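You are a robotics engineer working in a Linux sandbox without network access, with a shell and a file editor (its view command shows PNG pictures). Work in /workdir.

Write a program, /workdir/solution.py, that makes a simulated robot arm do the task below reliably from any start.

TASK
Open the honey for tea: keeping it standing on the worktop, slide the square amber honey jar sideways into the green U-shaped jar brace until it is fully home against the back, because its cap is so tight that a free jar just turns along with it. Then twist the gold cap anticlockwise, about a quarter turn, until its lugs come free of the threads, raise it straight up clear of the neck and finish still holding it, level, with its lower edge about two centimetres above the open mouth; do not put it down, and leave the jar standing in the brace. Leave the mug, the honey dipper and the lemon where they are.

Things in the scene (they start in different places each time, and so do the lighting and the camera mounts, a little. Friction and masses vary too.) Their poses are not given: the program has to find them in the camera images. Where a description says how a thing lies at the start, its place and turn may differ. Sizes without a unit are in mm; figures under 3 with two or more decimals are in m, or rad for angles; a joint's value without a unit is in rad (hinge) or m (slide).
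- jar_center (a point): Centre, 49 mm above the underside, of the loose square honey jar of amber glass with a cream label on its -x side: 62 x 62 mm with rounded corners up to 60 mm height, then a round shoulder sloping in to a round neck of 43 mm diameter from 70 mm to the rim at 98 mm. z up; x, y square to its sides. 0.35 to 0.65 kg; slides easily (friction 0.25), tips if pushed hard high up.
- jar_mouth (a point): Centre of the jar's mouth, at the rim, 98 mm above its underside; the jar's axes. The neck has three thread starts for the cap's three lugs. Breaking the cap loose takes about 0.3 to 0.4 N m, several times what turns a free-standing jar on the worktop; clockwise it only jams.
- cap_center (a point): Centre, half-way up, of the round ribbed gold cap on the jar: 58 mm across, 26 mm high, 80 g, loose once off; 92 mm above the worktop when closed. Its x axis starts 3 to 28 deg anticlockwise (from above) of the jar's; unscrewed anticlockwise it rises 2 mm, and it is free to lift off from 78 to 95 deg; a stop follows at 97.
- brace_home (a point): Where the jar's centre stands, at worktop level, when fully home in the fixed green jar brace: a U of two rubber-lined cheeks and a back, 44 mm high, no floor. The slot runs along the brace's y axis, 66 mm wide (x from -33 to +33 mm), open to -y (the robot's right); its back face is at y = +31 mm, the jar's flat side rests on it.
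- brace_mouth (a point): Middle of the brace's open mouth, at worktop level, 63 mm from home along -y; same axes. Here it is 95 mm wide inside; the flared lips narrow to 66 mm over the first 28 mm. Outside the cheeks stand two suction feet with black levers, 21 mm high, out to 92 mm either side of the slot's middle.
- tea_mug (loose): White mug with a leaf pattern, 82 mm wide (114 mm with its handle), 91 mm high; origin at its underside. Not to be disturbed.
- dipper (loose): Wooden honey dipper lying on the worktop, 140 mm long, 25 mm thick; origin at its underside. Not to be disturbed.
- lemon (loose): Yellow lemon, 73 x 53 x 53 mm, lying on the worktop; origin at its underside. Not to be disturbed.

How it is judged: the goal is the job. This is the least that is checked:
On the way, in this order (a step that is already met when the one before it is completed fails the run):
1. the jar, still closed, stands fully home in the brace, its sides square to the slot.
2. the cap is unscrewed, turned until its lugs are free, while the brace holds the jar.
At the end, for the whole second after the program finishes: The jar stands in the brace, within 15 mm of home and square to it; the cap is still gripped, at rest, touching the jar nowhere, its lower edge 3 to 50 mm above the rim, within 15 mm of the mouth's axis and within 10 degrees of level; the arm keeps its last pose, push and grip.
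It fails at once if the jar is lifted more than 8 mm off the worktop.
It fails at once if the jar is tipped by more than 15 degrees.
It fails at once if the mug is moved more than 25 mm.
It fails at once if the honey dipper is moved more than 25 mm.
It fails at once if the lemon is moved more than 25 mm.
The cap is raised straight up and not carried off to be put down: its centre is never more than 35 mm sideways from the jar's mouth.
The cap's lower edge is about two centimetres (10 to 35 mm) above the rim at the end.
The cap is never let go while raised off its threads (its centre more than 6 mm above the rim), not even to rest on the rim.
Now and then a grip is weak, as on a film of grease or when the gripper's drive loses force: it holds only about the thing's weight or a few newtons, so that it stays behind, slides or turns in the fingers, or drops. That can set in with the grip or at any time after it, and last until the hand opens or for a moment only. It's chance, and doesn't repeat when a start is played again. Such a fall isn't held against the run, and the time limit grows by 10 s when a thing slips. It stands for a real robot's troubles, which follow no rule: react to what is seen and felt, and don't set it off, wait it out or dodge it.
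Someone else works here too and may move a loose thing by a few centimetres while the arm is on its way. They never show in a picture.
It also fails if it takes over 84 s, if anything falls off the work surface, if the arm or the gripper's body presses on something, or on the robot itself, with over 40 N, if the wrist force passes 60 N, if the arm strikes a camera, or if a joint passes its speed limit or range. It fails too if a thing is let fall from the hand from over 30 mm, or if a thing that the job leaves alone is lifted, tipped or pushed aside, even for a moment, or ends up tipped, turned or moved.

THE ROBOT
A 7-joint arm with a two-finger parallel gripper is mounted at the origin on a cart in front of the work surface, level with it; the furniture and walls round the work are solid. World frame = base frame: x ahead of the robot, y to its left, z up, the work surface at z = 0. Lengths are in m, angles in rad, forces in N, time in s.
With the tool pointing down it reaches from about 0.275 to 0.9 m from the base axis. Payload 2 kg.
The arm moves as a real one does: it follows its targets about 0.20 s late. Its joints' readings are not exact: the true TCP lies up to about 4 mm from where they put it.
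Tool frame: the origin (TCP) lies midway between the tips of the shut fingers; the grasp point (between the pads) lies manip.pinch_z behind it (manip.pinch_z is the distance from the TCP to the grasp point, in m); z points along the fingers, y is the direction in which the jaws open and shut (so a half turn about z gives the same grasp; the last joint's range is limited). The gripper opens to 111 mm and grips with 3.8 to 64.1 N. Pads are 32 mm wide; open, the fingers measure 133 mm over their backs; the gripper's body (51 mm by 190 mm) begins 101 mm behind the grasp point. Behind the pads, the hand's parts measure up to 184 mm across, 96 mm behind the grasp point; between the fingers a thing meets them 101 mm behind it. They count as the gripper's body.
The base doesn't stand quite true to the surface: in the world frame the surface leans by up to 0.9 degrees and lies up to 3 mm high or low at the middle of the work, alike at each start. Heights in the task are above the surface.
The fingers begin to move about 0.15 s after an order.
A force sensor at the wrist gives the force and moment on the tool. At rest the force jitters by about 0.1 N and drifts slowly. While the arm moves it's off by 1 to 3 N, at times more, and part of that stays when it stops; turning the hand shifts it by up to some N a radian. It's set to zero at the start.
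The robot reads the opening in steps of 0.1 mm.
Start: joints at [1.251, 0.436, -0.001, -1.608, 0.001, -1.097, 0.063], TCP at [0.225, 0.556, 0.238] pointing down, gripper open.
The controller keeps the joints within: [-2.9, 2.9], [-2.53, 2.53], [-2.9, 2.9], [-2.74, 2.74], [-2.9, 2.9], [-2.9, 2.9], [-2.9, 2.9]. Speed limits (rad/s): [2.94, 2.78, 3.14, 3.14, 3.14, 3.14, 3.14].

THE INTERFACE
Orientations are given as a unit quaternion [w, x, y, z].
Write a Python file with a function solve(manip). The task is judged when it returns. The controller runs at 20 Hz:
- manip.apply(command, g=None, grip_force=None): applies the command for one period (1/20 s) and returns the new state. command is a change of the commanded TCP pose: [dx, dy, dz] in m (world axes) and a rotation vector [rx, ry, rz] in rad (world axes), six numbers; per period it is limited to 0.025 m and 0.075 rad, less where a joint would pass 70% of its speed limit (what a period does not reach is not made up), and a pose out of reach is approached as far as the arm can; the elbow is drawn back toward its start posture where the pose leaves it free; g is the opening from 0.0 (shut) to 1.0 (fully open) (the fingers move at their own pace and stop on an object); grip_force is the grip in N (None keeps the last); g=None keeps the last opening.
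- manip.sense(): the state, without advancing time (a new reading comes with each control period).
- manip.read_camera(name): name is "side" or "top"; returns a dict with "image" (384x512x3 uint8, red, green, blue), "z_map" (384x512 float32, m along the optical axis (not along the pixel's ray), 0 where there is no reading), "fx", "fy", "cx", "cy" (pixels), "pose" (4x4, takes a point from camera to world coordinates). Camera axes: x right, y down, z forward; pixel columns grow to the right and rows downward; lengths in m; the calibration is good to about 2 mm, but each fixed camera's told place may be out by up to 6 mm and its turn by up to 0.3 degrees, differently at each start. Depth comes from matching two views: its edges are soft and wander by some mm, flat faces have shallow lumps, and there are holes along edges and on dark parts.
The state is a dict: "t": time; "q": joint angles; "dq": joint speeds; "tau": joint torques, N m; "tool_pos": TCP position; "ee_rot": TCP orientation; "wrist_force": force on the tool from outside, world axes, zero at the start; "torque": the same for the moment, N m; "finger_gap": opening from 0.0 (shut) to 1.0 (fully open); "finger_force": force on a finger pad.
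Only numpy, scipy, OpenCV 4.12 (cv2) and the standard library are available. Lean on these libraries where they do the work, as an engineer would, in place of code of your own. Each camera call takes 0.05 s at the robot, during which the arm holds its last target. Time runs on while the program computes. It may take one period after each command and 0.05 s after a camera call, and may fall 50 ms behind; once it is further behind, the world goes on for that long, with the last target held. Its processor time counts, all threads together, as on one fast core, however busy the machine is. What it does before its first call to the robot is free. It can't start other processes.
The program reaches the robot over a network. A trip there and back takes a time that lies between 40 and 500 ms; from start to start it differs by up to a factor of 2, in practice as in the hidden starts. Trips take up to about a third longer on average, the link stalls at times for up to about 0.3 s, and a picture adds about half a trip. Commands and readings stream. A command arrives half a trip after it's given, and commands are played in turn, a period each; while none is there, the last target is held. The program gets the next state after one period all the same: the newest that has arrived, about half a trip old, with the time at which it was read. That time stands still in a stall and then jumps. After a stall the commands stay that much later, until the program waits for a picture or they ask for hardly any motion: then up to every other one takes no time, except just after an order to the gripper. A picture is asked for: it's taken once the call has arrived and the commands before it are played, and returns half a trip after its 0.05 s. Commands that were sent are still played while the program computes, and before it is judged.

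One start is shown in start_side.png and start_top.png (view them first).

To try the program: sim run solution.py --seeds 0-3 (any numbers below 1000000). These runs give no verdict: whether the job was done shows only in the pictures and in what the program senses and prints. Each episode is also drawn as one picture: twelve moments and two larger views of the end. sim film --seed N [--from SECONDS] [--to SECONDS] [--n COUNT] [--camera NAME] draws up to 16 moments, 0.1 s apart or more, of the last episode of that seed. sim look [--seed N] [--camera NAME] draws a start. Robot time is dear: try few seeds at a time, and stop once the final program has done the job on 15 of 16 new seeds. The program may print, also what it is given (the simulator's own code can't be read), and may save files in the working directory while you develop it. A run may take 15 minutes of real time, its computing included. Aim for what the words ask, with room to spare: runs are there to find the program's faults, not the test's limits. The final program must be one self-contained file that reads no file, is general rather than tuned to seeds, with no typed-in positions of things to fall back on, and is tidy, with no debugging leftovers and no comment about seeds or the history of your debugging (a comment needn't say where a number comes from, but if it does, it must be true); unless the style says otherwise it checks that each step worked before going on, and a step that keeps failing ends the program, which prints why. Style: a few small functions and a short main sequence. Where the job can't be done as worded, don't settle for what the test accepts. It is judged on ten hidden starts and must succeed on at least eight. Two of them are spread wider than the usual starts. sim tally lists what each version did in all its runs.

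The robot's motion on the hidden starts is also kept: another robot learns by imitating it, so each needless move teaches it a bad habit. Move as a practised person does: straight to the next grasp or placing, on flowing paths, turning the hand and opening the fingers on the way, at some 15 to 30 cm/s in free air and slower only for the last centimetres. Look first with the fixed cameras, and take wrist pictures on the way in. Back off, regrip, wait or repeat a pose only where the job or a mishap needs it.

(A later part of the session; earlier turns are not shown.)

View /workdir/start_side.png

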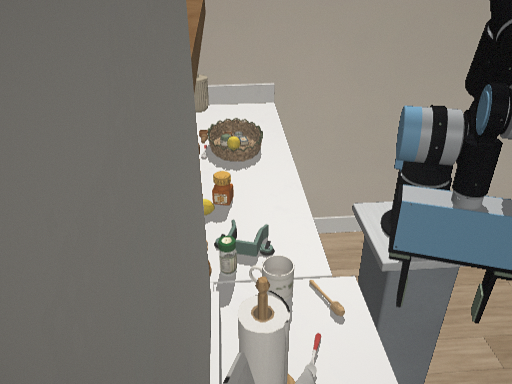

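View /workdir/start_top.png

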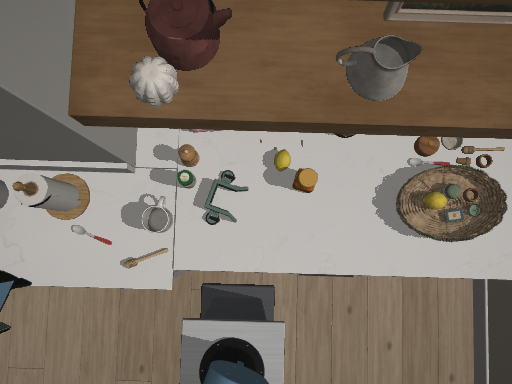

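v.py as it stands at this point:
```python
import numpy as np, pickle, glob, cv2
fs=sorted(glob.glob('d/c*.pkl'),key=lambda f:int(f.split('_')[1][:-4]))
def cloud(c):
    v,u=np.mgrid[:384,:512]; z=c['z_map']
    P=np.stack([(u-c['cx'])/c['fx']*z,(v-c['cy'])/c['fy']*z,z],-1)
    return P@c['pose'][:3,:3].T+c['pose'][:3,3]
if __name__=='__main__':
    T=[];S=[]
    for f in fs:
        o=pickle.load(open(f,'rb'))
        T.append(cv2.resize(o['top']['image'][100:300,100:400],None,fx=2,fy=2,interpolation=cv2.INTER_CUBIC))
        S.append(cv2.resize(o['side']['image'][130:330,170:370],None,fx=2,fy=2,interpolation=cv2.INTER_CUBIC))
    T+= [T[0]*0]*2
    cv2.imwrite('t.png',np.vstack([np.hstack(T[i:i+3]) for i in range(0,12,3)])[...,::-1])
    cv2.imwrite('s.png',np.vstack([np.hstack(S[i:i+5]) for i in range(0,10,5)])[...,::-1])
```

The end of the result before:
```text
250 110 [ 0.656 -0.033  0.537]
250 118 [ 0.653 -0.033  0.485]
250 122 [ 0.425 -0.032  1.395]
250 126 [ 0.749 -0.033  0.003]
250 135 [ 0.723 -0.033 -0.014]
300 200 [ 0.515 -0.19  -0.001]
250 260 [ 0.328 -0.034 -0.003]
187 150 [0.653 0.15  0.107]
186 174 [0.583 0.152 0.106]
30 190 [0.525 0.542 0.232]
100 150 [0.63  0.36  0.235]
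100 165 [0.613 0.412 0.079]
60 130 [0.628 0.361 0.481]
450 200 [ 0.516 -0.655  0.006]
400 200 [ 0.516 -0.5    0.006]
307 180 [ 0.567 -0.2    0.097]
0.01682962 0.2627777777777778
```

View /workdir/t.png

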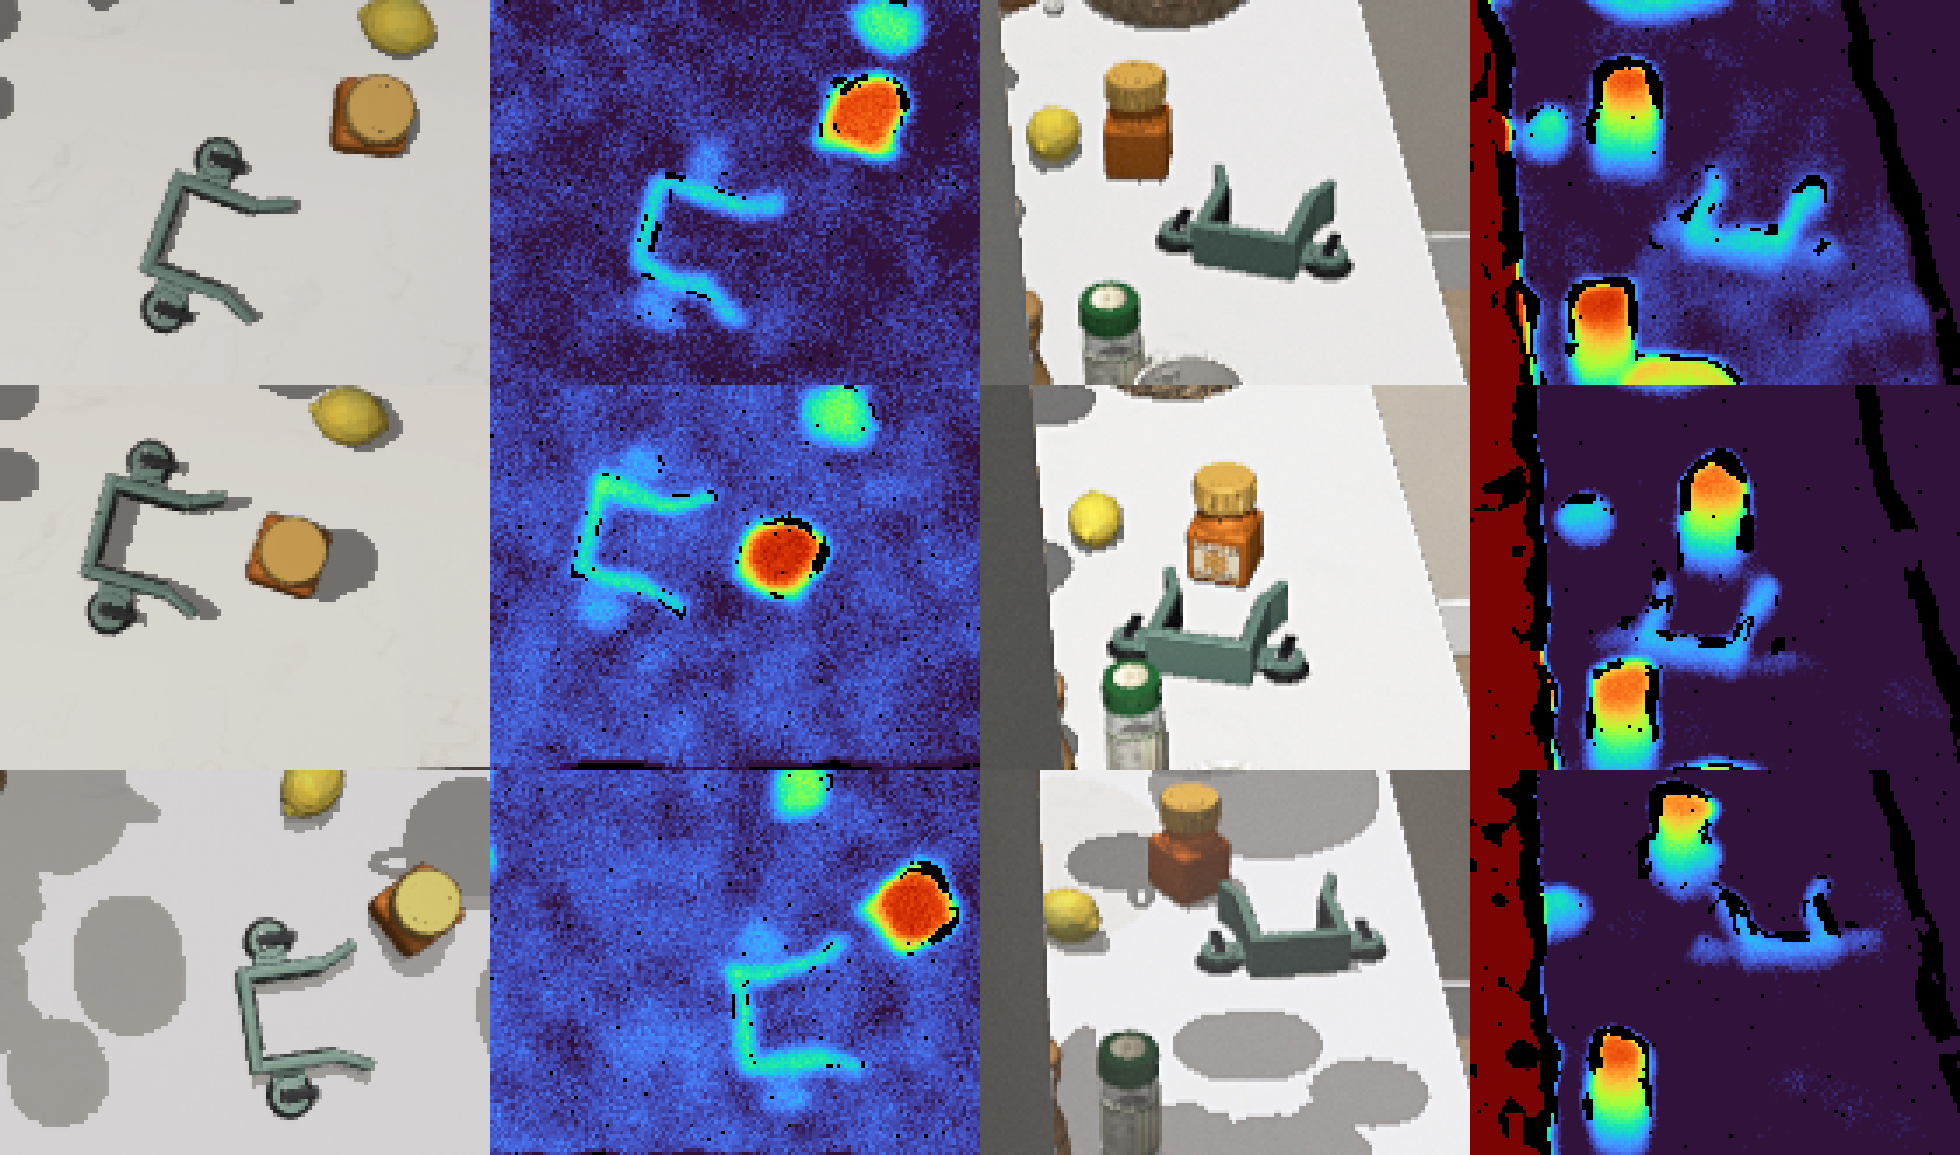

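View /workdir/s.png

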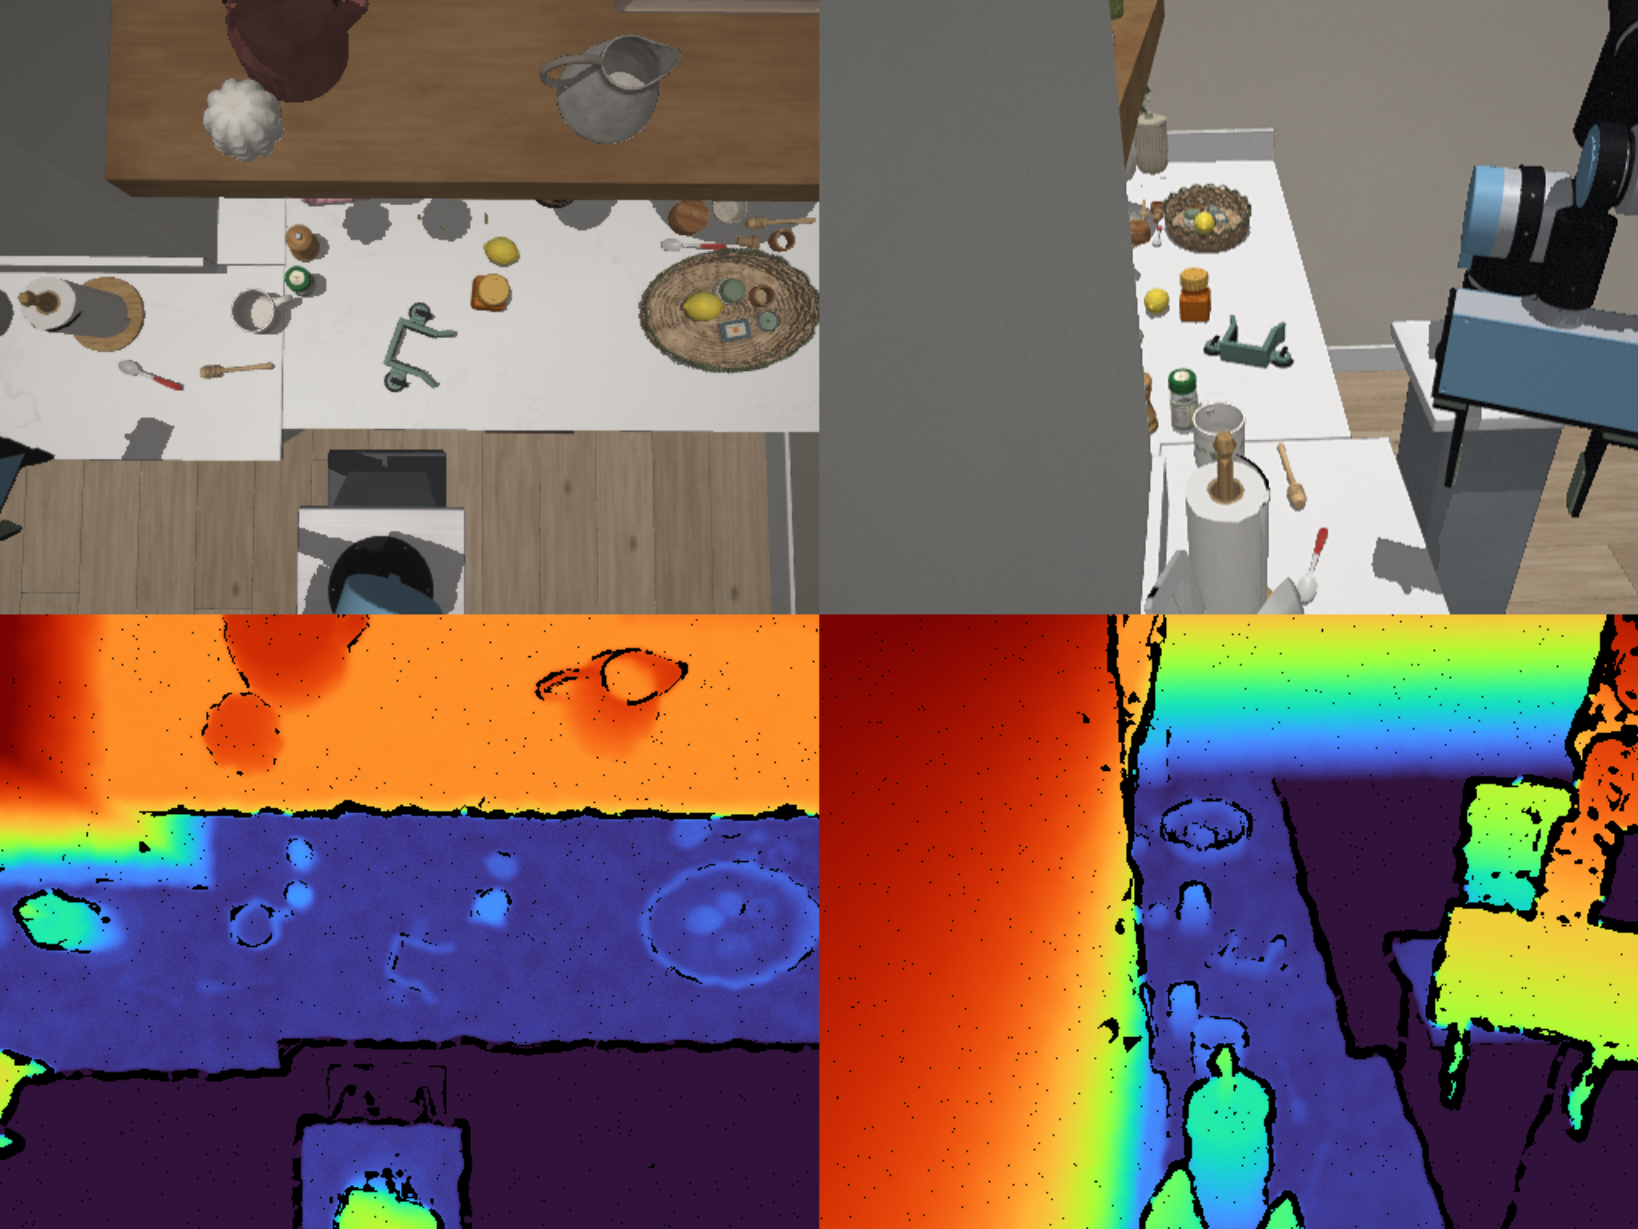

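```bash
cd /workdir; cat > v3.py <<'E'
from v import *
def proj(c,P):
    Q=(P-c['pose'][:3,3])@c['pose'][:3,:3]
    return np.stack([Q[...,0]/Q[...,2]*c['fx']+c['cx'],Q[...,1]/Q[...,2]*c['fy']+c['cy']],-1)
cb={0:(255,218),3:(215,202),4:(243,197),6:(240,203),8:(232,188)}
cj={0:(307,183),3:(342,202),4:(282,198),6:(320,186),8:(331,183)}
A=[];B=[]
for k in cb:
    c=pickle.load(open(fs[k],'rb'))['top']
    u,v=cb[k];A.append(cv2.resize(c['image'][v-35:v+35,u-25:u+25],None,fx=8,fy=8,interpolation=cv2.INTER_NEAREST))
    u,v=cj[k];B.append(cv2.resize(c['image'][v-20:v+20,u-20:u+20],None,fx=10,fy=10,interpolation=cv2.INTER_NEAREST))
    if k in (3,6):
        u,v=cb[k];print(c['image'][v,u-22:u-5].tolist())
        u,v=cj[k];print(c['image'][v,u-16:u+16].tolist())
cv2.imwrite('t.png',np.vstack([np.hstack(A),np.hstack(B)])[...,::-1])
for f in fs:
    o=pickle.load(open(f,'rb'));r=[]
    for n in ('top','side'):
        P=cloud(o[n]).reshape(-1,3);m=(abs(P[:,0]-.48)<.15)&(abs(P[:,1]+.12)<.27)&(abs(P[:,2])<.025)
        Q=P[m];X=np.c_[Q[:,0]-.48,Q[:,1]+.1,np.ones(len(Q))];w=np.ones(len(Q),bool)
        for i in range(5):
            p=np.linalg.lstsq(X[w],Q[w,2],rcond=None)[0];w=abs(X@p-Q[:,2])<.007
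        r+=list(p*[57.3,57.3,1000])
    print(np.round(r,2))
E
python v3.py
```

View /workdir/t.png

```text
[[210, 206, 205], [209, 206, 205], [210, 206, 205], [209, 205, 206], [210, 206, 205], [211, 206, 206], [210, 206, 204], [169, 171, 168], [102, 120, 113], [119, 138, 130], [114, 132, 124], [36, 44, 41], [26, 27, 26], [86, 85, 85], [207, 203, 202], [206, 202, 201], [206, 202, 202]]
[[205, 201, 200], [89, 87, 86], [61, 35, 15], [64, 37, 16], [69, 40, 14], [111, 61, 21], [65, 38, 15], [67, 50, 26], [76, 60, 33], [114, 91, 52], [204, 166, 100], [202, 164, 98], [149, 121, 73], [203, 165, 99], [203, 165, 99], [203, 165, 98], [203, 165, 99], [203, 165, 98], [202, 164, 98], [202, 164, 97], [201, 163, 97], [201, 162, 97], [202, 163, 97], [200, 162, 97], [200, 162, 96], [199, 161, 96], [199, 161, 95], [185, 150, 91], [173, 168, 162], [206, 203, 202], [206, 202, 202], [206, 202, 202]]
[[183, 180, 182], [183, 180, 182], [183, 180, 182], [183, 180, 182], [183, 180, 182], [183, 180, 182], [184, 180, 183], [181, 178, 180], [112, 124, 120], [132, 153, 145], [126, 146, 139], [108, 127, 121], [69, 68, 68], [130, 127, 128], [184, 181, 183], [183, 180, 182], [183, 180, 182]]
[[183, 180, 182], [183, 180, 182], [183, 180, 182], [180, 176, 178], [92, 78, 70], [79, 65, 59], [118, 79, 61], [97, 72, 60], [88, 74, 62], [99, 86, 66], [168, 153, 94], [183, 180, 112], [181, 178, 111], [160, 147, 94], [183, 180, 111], [183, 180, 112], [183, 179, 112], [180, 176, 109], [144, 118, 78], [145, 119, 78], [145, 119, 78], [145, 118, 78], [145, 118, 77], [144, 118, 77], [145, 118, 77], [144, 118, 77], [144, 118, 77], [137, 113, 77], [135, 130, 126], [155, 153, 153], [156, 153, 154], [155, 153, 154]]
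[-0.02  0.36 -6.11 -0.36  0.88 -7.64]
[-0.18  0.39 -3.68  0.03  0.29 -1.21]
[-0.89  0.36 -7.65 -0.2   0.49 -8.  ]
[-0.17 -0.11  0.91 -0.4  -0.23  3.1 ]
[ -0.16   0.34  -0.62   0.43   0.57 -14.85]
[-0.26  0.27 -7.74  0.23  0.22 -0.42]
[ 0.08  0.12  1.77 -0.28  0.54 -7.82]
[-0.02  0.47  8.24 -0.6   0.26 -3.22]
[-0.04  0.41  0.99  0.12  0.26  1.25]
[ -0.34   0.23   0.32  -0.14   0.43 -15.57]
```

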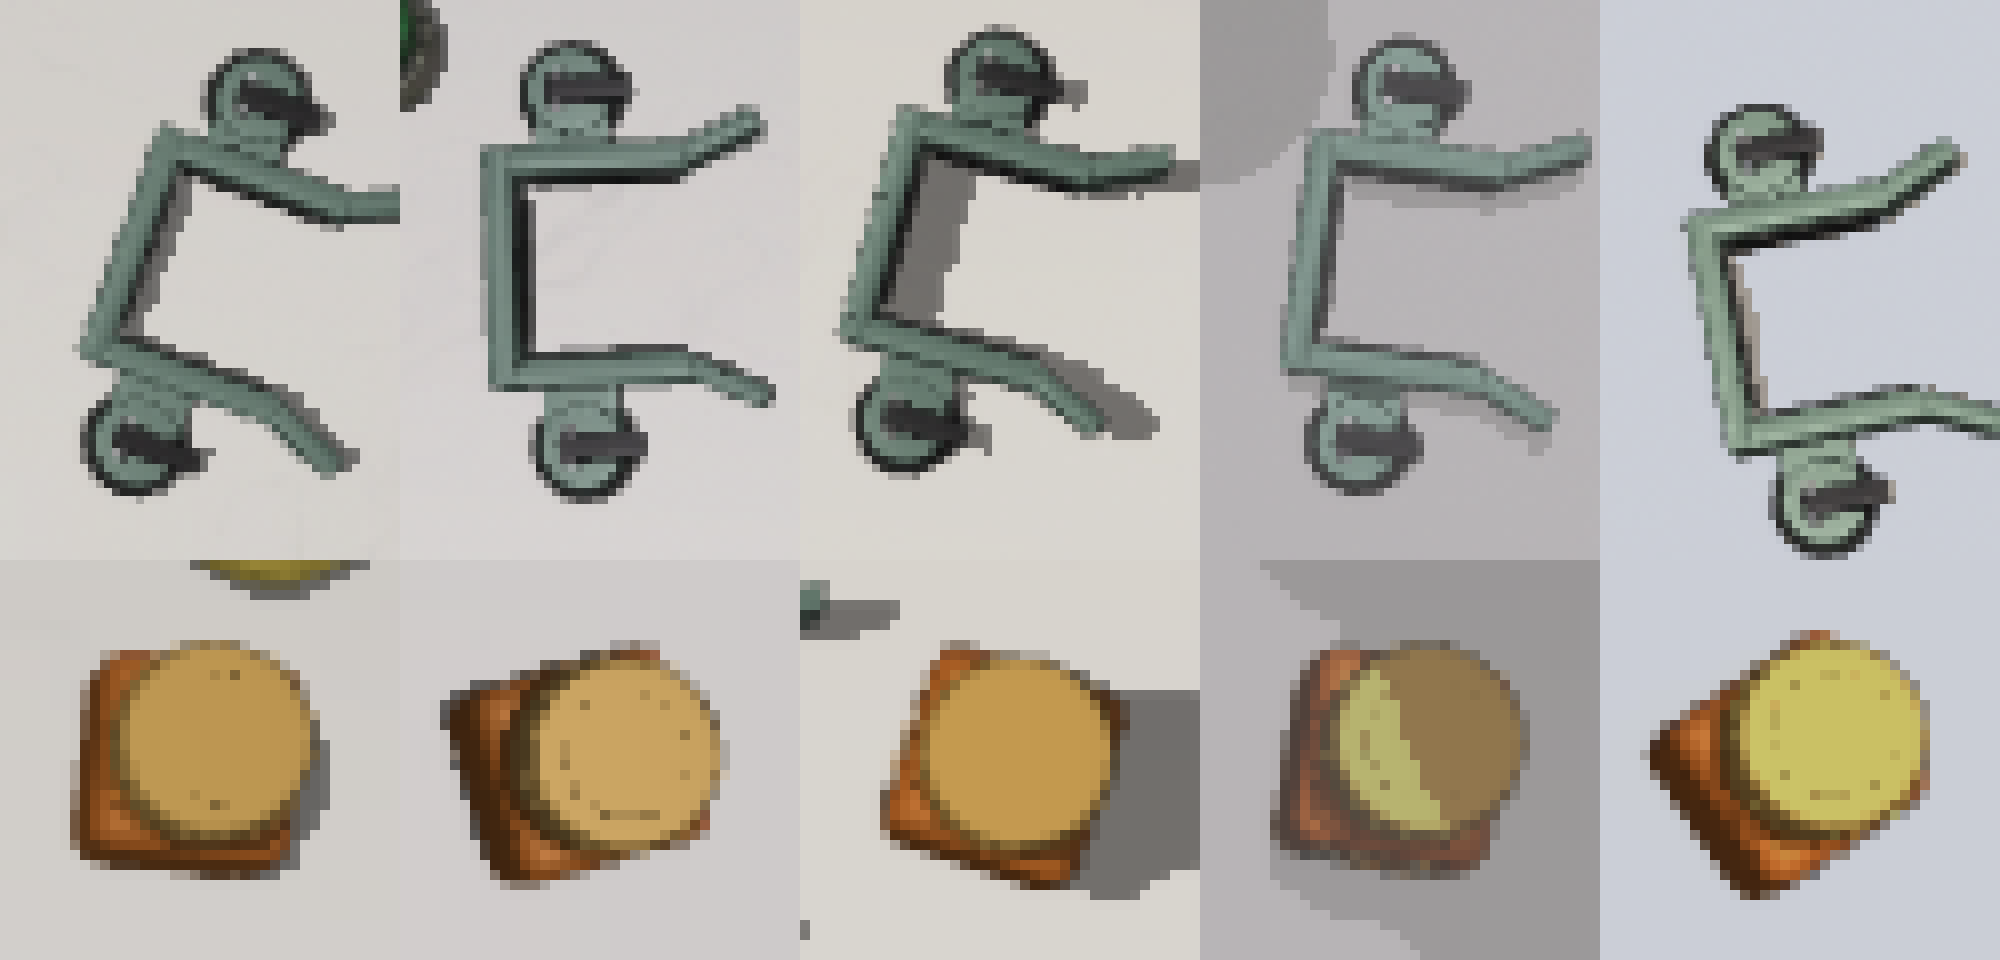

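```bash
cd /workdir; cat > per.py <<'E'
import cv2
import numpy as np
from scipy.optimize import least_squares
from scipy.spatial.transform import Rotation

def turned(xy, yaw):
    c, s = np.cos(yaw), np.sin(yaw)
    return np.asarray(xy) @ np.array([[c, s], [-s, c]])

def prism(outline, *heights):
    return np.array([(x, y, z) for z in heights for x, y in outline])

def circle(r, n=20):
    a = np.arange(n) * 2 * np.pi / n
    return r * np.c_[np.cos(a), np.sin(a)]

def mk(R=.005, W=.010):
    sq = np.vstack([circle(R, 12) + (.031 - R) * np.array([i, j]) for i in (-1, 1) for j in (-1, 1)])
    BODY = prism(cv2.convexHull(sq.astype('f4'))[:, 0], 0, .060)
    CAP = prism(circle(.029), .079, .105)
    NECK = prism(circle(.0215), .06, .098)
    a=.033;b=a+W
    walls = [[(-b, .031), (b, .031), (b, .031+W), (-b, .031+W)]]
    for s in (-1, 1):
        walls += [[(s*a, .035), (s*b, .035), (s*b, -.035), (s*a, -.035)],
                  [(s*a, -.035), (s*(a+W*.89), -.035+W*.46), (s*(.0475+W*.89), -.063+W*.46), (s*.0475, -.063)]]
    return [BODY, NECK, CAP], [prism(w, .044) for w in walls]
JAR, BRACE = mk()

def project(cam, pts):
    p = (pts - cam['pose'][:3, 3]) @ cam['pose'][:3, :3]
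    return p[:, :2] / p[:, 2:] * (cam['fx'], cam['fy']) + (cam['cx'], cam['cy'])

def cloud(cam):
    v, u = np.indices(cam['z_map'].shape)
    z = cam['z_map']
    p = np.dstack([(u - cam['cx']) / cam['fx'] * z, (v - cam['cy']) / cam['fy'] * z, z])
    return p @ cam['pose'][:3, :3].T + cam['pose'][:3, 3]

def placed(solid, pose):
    return np.c_[turned(solid[:, :2], pose[2]) + pose[:2], solid[:, 2]]

def outside(cam, solids, pose, px):
    dist = []
    for solid in solids:
        hull = cv2.convexHull(project(cam, placed(solid, pose)).astype('f4'))[:, 0]
        edge = np.roll(hull, -1, 0) - hull
        n = edge[:, ::-1] * (1, -1) / (np.linalg.norm(edge, axis=1)[:, None] + 1e-9)
        dist.append((px @ n.T - (hull * n).sum(1)).max(1))
    return np.min(dist, 0)

def colours(cam):
    rgb = cam['image'].astype('f4')
    pts = cloud(cam)
    top = (np.abs(pts[..., 2]) < .02) & (cam['z_map'] > 0)
    white = np.median(rgb[top][::7], 0)
    r, g, b = np.moveaxis(rgb * (200 / white).astype('f4'), 2, 0)
    return pts, r - b, g - r

def soft(f, floor):
    return np.clip(f / np.maximum(cv2.dilate(f, np.ones((3, 3))), floor), 0, 1)

def fit(cam, solids, share, pose, blurs=(4, 1.3)):
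    for blur in blurs:
        uv = project(cam, placed(np.vstack(solids), pose))
        (u0,v0),(u1,v1) = uv.min(0).astype(int)-6, uv.max(0).astype(int)+7
        px = np.mgrid[u0:u1,v0:v1].reshape(2,-1).T
        px = px[np.abs(outside(cam, solids, pose, px)) < blur + 1]
        seen = (cv2.GaussianBlur(share,(0,0),blur/3) if blur>2 else share)[px[:, 1], px[:, 0]]
        res = least_squares(lambda d: np.clip(.5 - outside(cam, solids, pose + (d-1)*[.003,.003,.08], px) / blur, 0, 1) - seen, np.ones(3), diff_step=.02, loss='soft_l1', f_scale=.3, max_nfev=12, xtol=1e-2,ftol=1e-3)
        pose = pose + (res.x-1)*[.003,.003,.08]
    return pose, np.sqrt(np.mean(res.fun ** 2))

def blobs(mask, least):
    n, lab, st, _ = cv2.connectedComponentsWithStats(mask.astype('u1'))
    return [lab == i for i in np.argsort(-st[:, 4]) if i and st[i, 4] >= least]
E
cat > v4.py <<'E'
from per import *
import per,pickle,time
from v import fs
def draw(c,solids,pose,s=7,h=32):
    uv=project(c,np.array([[pose[0],pose[1],.05]]))[0].astype(int)
    im=cv2.resize(c['image'][uv[1]-h:uv[1]+h,uv[0]-h+4:uv[0]+h-4],None,fx=s,fy=s,interpolation=cv2.INTER_NEAREST)
    for so in solids:
        H=cv2.convexHull(project(c,placed(so,pose)).astype('f4'))[:,0]
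        cv2.polylines(im,[((H-uv+[h-4,h]+.5)*s).astype(int)],True,(0,0,255),1)
    return im
if __name__=='__main__':
  rows=[]
  for f in fs:
    o=pickle.load(open(f,'rb'));c=o['top'];t=time.process_time()
    pts,warm,green=colours(c)
    z=pts[...,2]
    m=blobs((green>7)&(z>-.02)&(z<.07),150)[0]
    xy=pts[m][:,:2];ax=np.linalg.eigh(np.cov(xy.T))[1][:,1];ax*=np.sign(ax[0])
    b,eb=fit(c,BRACE,soft(green,12),np.r_[xy.mean(0),np.arctan2(ax[1],ax[0])])
    t1=time.process_time()
    sh=soft(warm,25); sh[cv2.erode((warm>12).astype('u1'),np.ones((3,3)))>0]=1
    cand=[]
    for m in blobs((warm>25)&(abs(z-.105)<.02),120):
        xy=np.median(pts[m],0)[:2]
        if xy[1]<b[1]: cand+=[fit(c,JAR,sh,np.r_[xy,a]) for a in (0,.52,1.05)]
    j,ej=min(cand,key=lambda x:x[1]);t2=time.process_time()
    s=o['side'];pts,warm,green=colours(s)
    sh=soft(warm,25); sh[cv2.erode((warm>12).astype('u1'),np.ones((3,3)))>0]=1
    js,es=fit(s,JAR,sh,j,(8,4,1.3))
    k=[1000,1000,57.3]
    print((b*k).round(1),round(eb,2),(j*k).round(1),round(ej,2),len(cand),'side',((js-j)*k).round(1),round(es,2),'t %.2f %.2f'%(t1-t,t2-t1))
    rows.append(np.vstack([draw(c,BRACE,b,5,36),cv2.resize(draw(c,JAR,j,8,20),(320,400)),cv2.resize(draw(s,JAR,js,8,24),(320,384))]))
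  cv2.imwrite('t.png',np.vstack([np.hstack(rows[:5]),np.hstack(rows[5:])])[...,::-1])
E
OMP_NUM_THREADS=1 python v4.py
```

View /workdir/t.png

```text
[460.2 -55.3 -19.7] 0.32 [ 565.4 -202.2   -5.6] 0.21 3 side [-4.6 12.6  6.7] 0.3 t 0.04 0.05
[487.9  35.   15. ] 0.31 [ 3.617e+02 -2.503e+02  3.000e-01] 0.2 3 side [  1.6 -13.   -1.7] 0.26 t 0.03 0.05
[456.5  98.2 -17.2] 0.31 [ 449.3 -354.6   73.3] 0.22 3 side [11.6 -2.8  8. ] 0.4 t 0.03 0.07
[494.1  64.8   1.5] 0.32 [ 481.9 -322.2   15.5] 0.21 3 side [ -2.3 -14.7  -6.8] 0.43 t 0.03 0.06
[519.4 -12.2 -17. ] 0.32 [ 498.6 -143.8   68.9] 0.21 3 side [ 3.2 12.1  9.1] 0.33 t 0.03 0.05
[490.2 -47.5  -9.6] 0.31 [ 476.  -405.6   66.5] 0.36 3 side [  4.9 -16.3 -52.1] 0.49 t 0.03 0.06
[488.7 -25.1  -6.1] 0.32 [ 539.9 -268.8   -8.2] 0.25 3 side [-2.5 -0.9  4.2] 0.35 t 0.03 0.06
[467.7  40.4  -1.1] 0.32 [ 493.8 -346.8   75.2] 0.25 3 side [-0.6 -1.9  3. ] 0.29 t 0.03 0.08
[530.5  -5.6   9.1] 0.32 [ 551.2 -304.4   32.4] 0.2 3 side [-0.9 -8.8 -8.6] 0.4 t 0.03 0.05
[ 444.3 -130.3    8.8] 0.32 [ 538.  -241.4   38.2] 0.21 3 side [ -0.8  19.1 -15.2] 0.32 t 0.03 0.06
```

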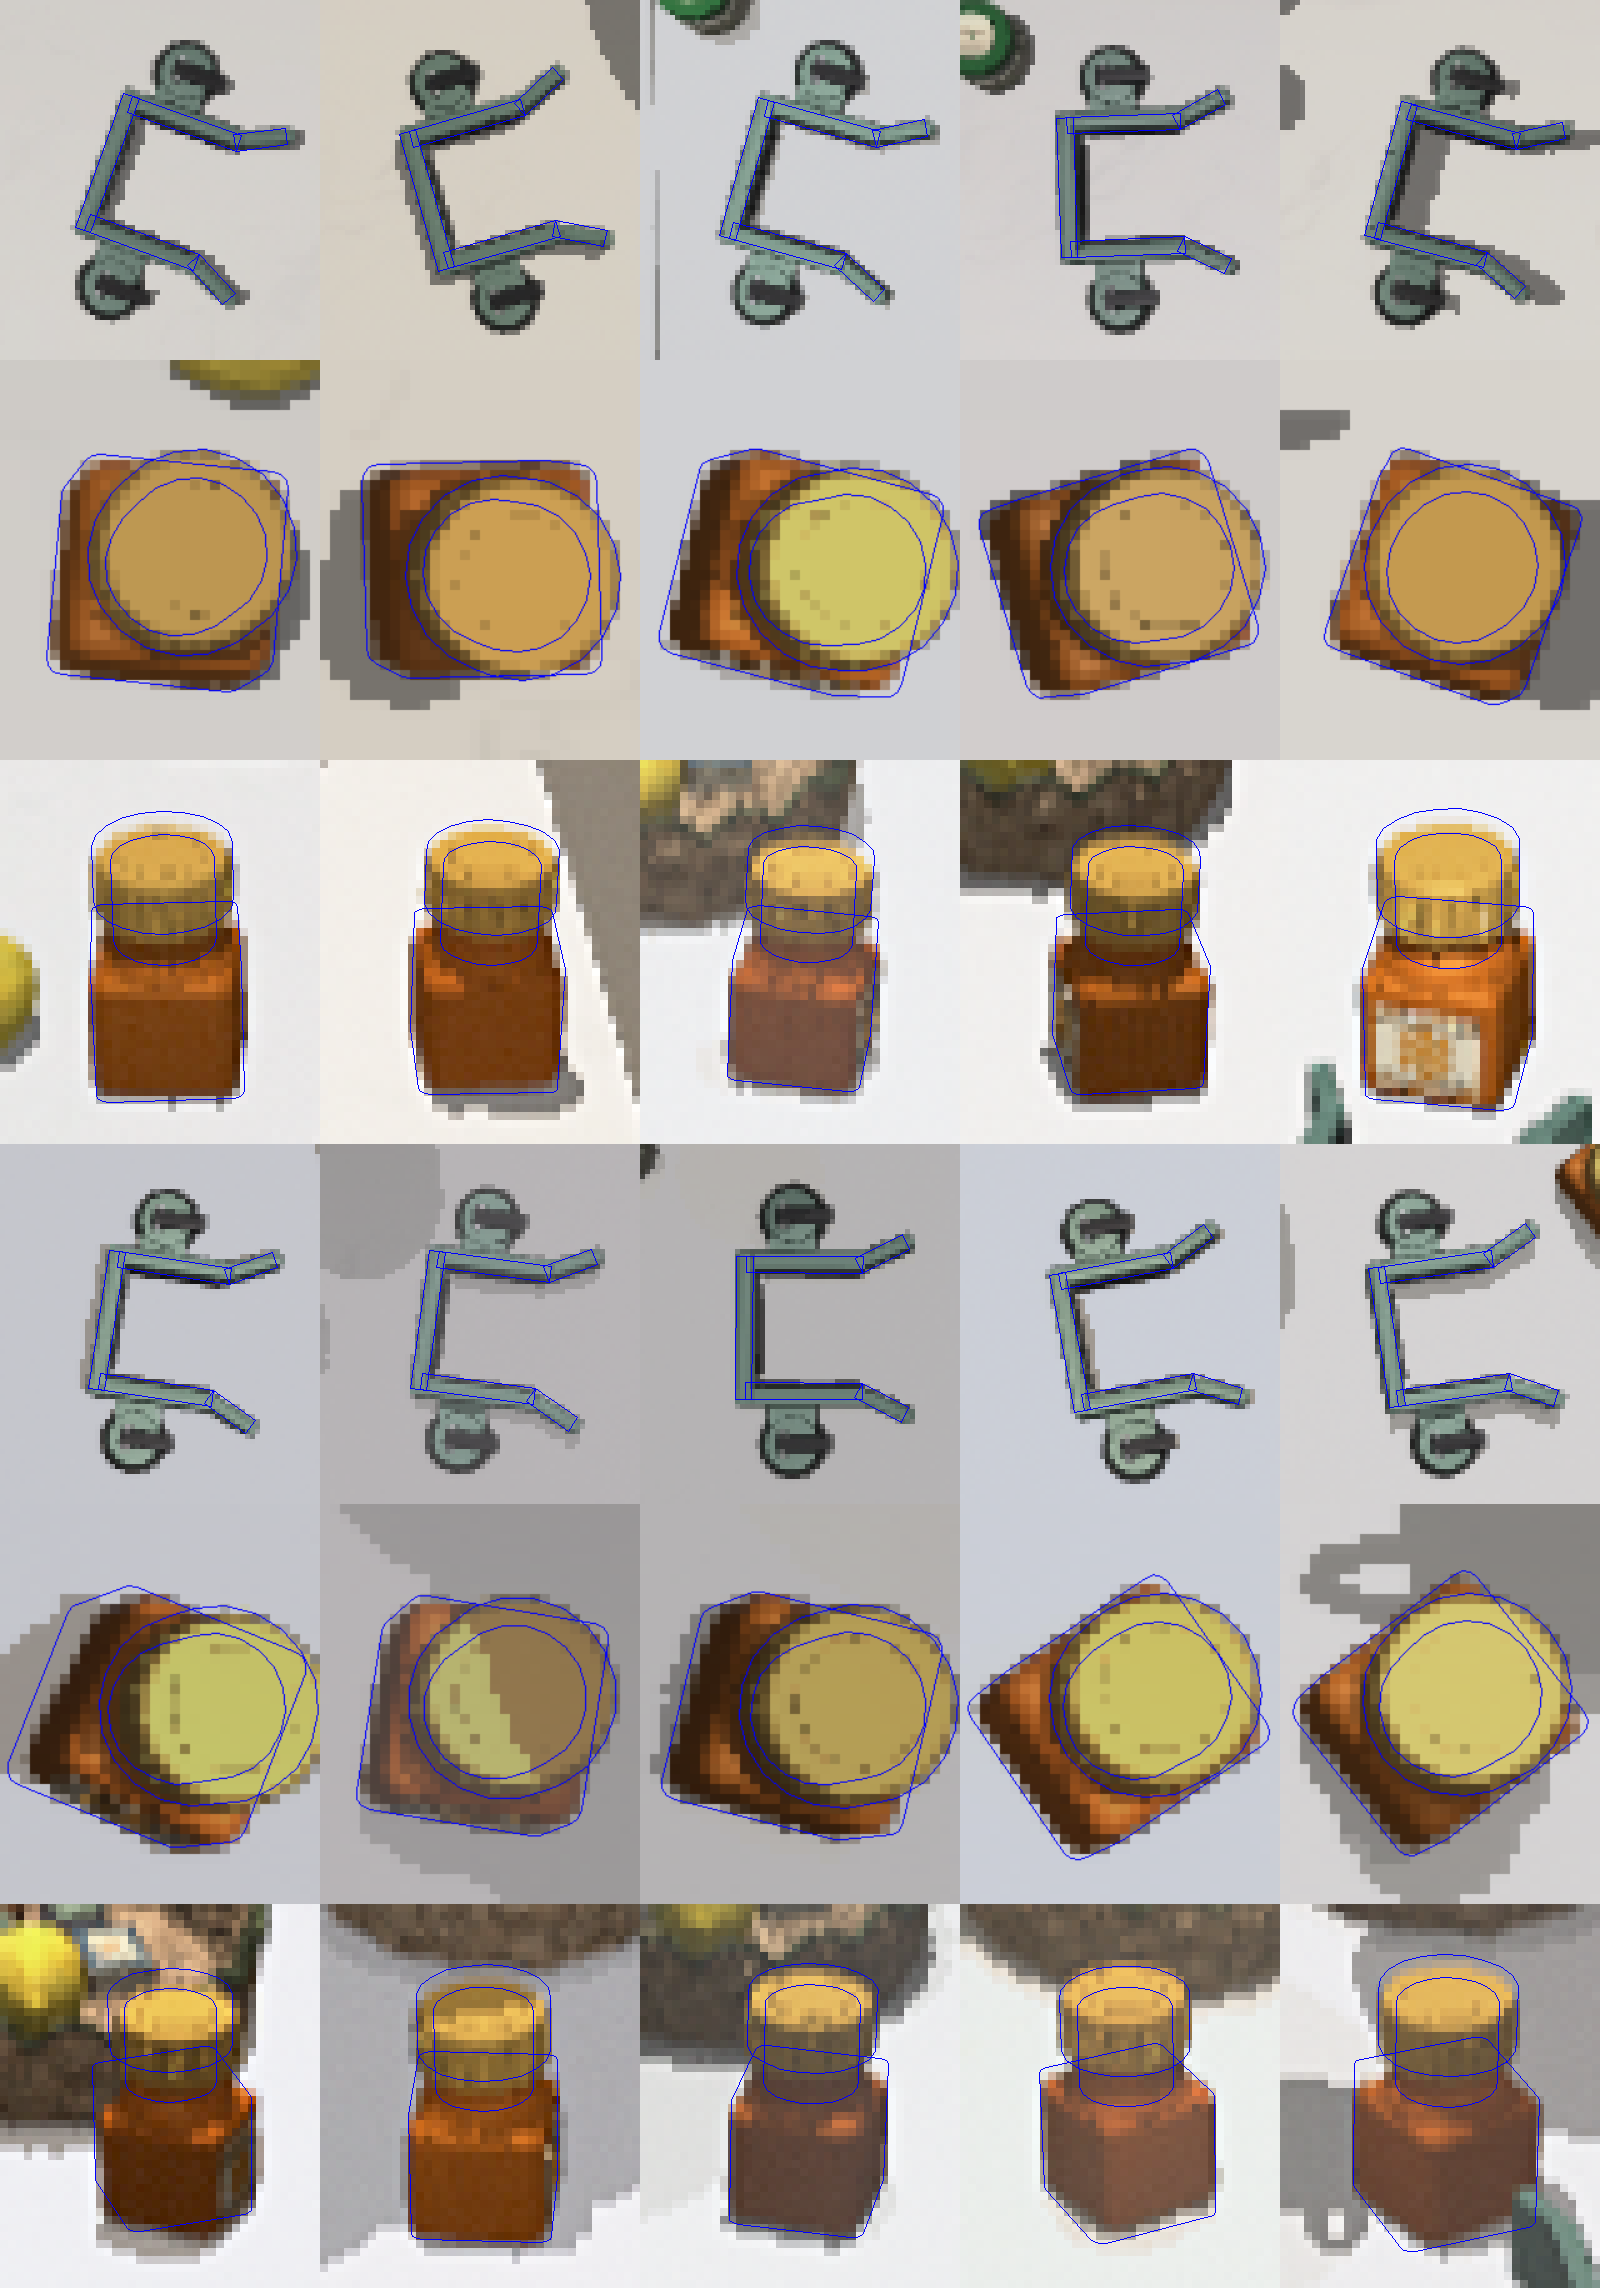

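```bash
cd /workdir; cat >> per.py <<'E'

def jar_model(R=.008,H=.054,S=.031,CR=.029,CT=.105,SR=.029):
    sq = np.vstack([circle(R, 12) + (S - R) * np.array([i, j]) for i in (-1, 1) for j in (-1, 1)])
    return [np.vstack([prism(cv2.convexHull(sq.astype('f4'))[:, 0], 0, H), prism(circle(SR),.06), prism(circle(.0215),.07)]), prism(circle(.0215), .06, .098), prism(circle(CR), .079, CT)]

def edges(cam, solids, pose, reach):
    uv = project(cam, placed(np.vstack(solids), pose))
    (u0,v0),(u1,v1) = uv.min(0).astype(int)-4, uv.max(0).astype(int)+5
    grid = np.dstack(np.meshgrid(np.arange(u0,u1),np.arange(v0,v1)))
    d = outside(cam, solids, pose, grid.reshape(-1,2)).reshape(grid.shape[:2])
    n = np.dstack(np.gradient(d)[::-1])
    band = np.abs(d) < reach-.3
    px, d, n = grid[band], d[band,None], n[band]
    img = cam['image'].astype('f4')
    at, inner, outer = (cv2.remap(img, p[None].astype('f4'), None, cv2.INTER_LINEAR)[0] for p in (px, px-(d+reach)*n, px+(reach-d)*n))
    step = inner-outer
    size = np.linalg.norm(step,axis=1)+1e-6
    return px, np.clip(((at-outer)*step).sum(1)/size**2,0,1), np.minimum(size/80,1)

def refine(cam, solids, pose, reaches=(2.5,1.5,1.3)):
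    for reach in reaches:
        px, seen, w = edges(cam, solids, pose, reach)
        res = least_squares(lambda d: w*(np.clip(.5 - outside(cam, solids, pose + (d-1)*[.003,.003,.08], px) / (reach*.9), 0, 1) - seen), np.ones(3), diff_step=.02, loss='cauchy', f_scale=.25, max_nfev=8, xtol=1e-2,ftol=1e-3)
        pose = pose + (res.x-1)*[.003,.003,.08]
    return pose, np.sqrt(np.sum(res.fun ** 2)/np.sum(w**2))
E
cat > v5.py <<'E'
from v4 import *
D=[]
J=jar_model()
for f in fs:
    o=pickle.load(open(f,'rb'));c=o['top']
    pts,warm,green=colours(c);z=pts[...,2]
    sat=lambda c,warm: (warm/(c['image'][...,0]+30.)>.16).astype('f4')
    sh=sat(c,warm);cand=[]
    for m in blobs((warm>25)&(abs(z-.105)<.02),120):
        xy=np.median(pts[m],0)[:2]
        if xy[1]<0: cand+=[fit(c,J,sh,np.r_[xy,a],(3,)) for a in (0,.52,1.05)]
    j,ej=min(cand,key=lambda x:x[1]);j,ej=refine(c,J,j)
    s=o['side'];pts,warm,green=colours(s)
    sh=(warm>45).astype('f4')
    js,es=fit(s,J,sh,j,(8,4));js[2]=j[2];js,es=refine(s,J,js)
    D.append([c,j,s,js])
p=np.array([.008,.054,.031,.029,.105,.029])
for it in range(4):
    J=jar_model(*p)
    for d in D: d[1]=refine(d[0],J,d[1],(1.3,))[0]; d[3]=refine(d[2],J,d[3],(1.3,))[0]
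    E=[(c,j,*edges(c,J,j,1.3)) for d in D for c,j in (d[:2],d[2:])]
    def r(x):
        J=jar_model(*x/1000)
        return np.concatenate([w*(np.clip(.5-outside(c,J,j,px)/1.17,0,1)-seen) for c,j,px,seen,w in E])
    res=least_squares(r,p*1000,diff_step=.003,loss='cauchy',f_scale=.25);p=res.x/1000;print(res.x.round(1),res.fun.std())
rows=[]
for c,j,s,js in D:
    print((j*[1000,1000,57.3]).round(1),((js-j)*[1000,1000,57.3]).round(1),refine(c,J,j,(1.3,))[1].round(2),refine(s,J,js,(1.3,))[1].round(2))
    rows.append(np.vstack([cv2.resize(draw(c,J,j,8,20),(320,400)),cv2.resize(draw(s,J,js,8,24),(320,384))]))
cv2.imwrite('t.png',np.vstack([np.hstack(rows[:5]),np.hstack(rows[5:])])[...,::-1])
E
OMP_NUM_THREADS=1 python v5.py
```

View /workdir/t.png

```text
[  7.9  51.7  30.9  29.1 104.   27.9] 0.19563767003131355
[  8.1  51.2  30.9  29.1 103.1  28. ] 0.1954240382914592
[  8.3  50.8  31.   29.2 102.2  27.9] 0.19248783075954684
[  8.4  50.4  31.   29.3 101.4  27.8] 0.189327943236562
[ 565.6 -203.3   -5.8] [-5.1 15.5  1.3] 0.2 0.24
[ 361.5 -251.1   92.4] [ 2.1 -8.3 -1. ] 0.1 0.19
[ 449.7 -356.2   72.2] [  9.  -38.7   0.8] 0.16 0.34
[ 482.1 -322.8   14.8] [-2.2 -4.4  0.6] 0.19 0.17
[ 499.  -144.3  -20. ] [ 3.3 15.6  1.8] 0.22 0.26
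[ 474.2 -410.6   60.7] [3.9 2.6 2.9] 0.14 0.19
[ 540.3 -269.9   -8.8] [-2.4  7.1  0. ] 0.13 0.17
[ 494.4 -348.2   72.5] [ -2.3 -39.1  -3.5] 0.14 0.31
[ 551.5 -305.5   32.3] [ -1.6 -13.8   0.8] 0.15 0.15
[ 537.2 -241.3   35.5] [  4.3  -5.4 -20.3] 0.25 0.31
```

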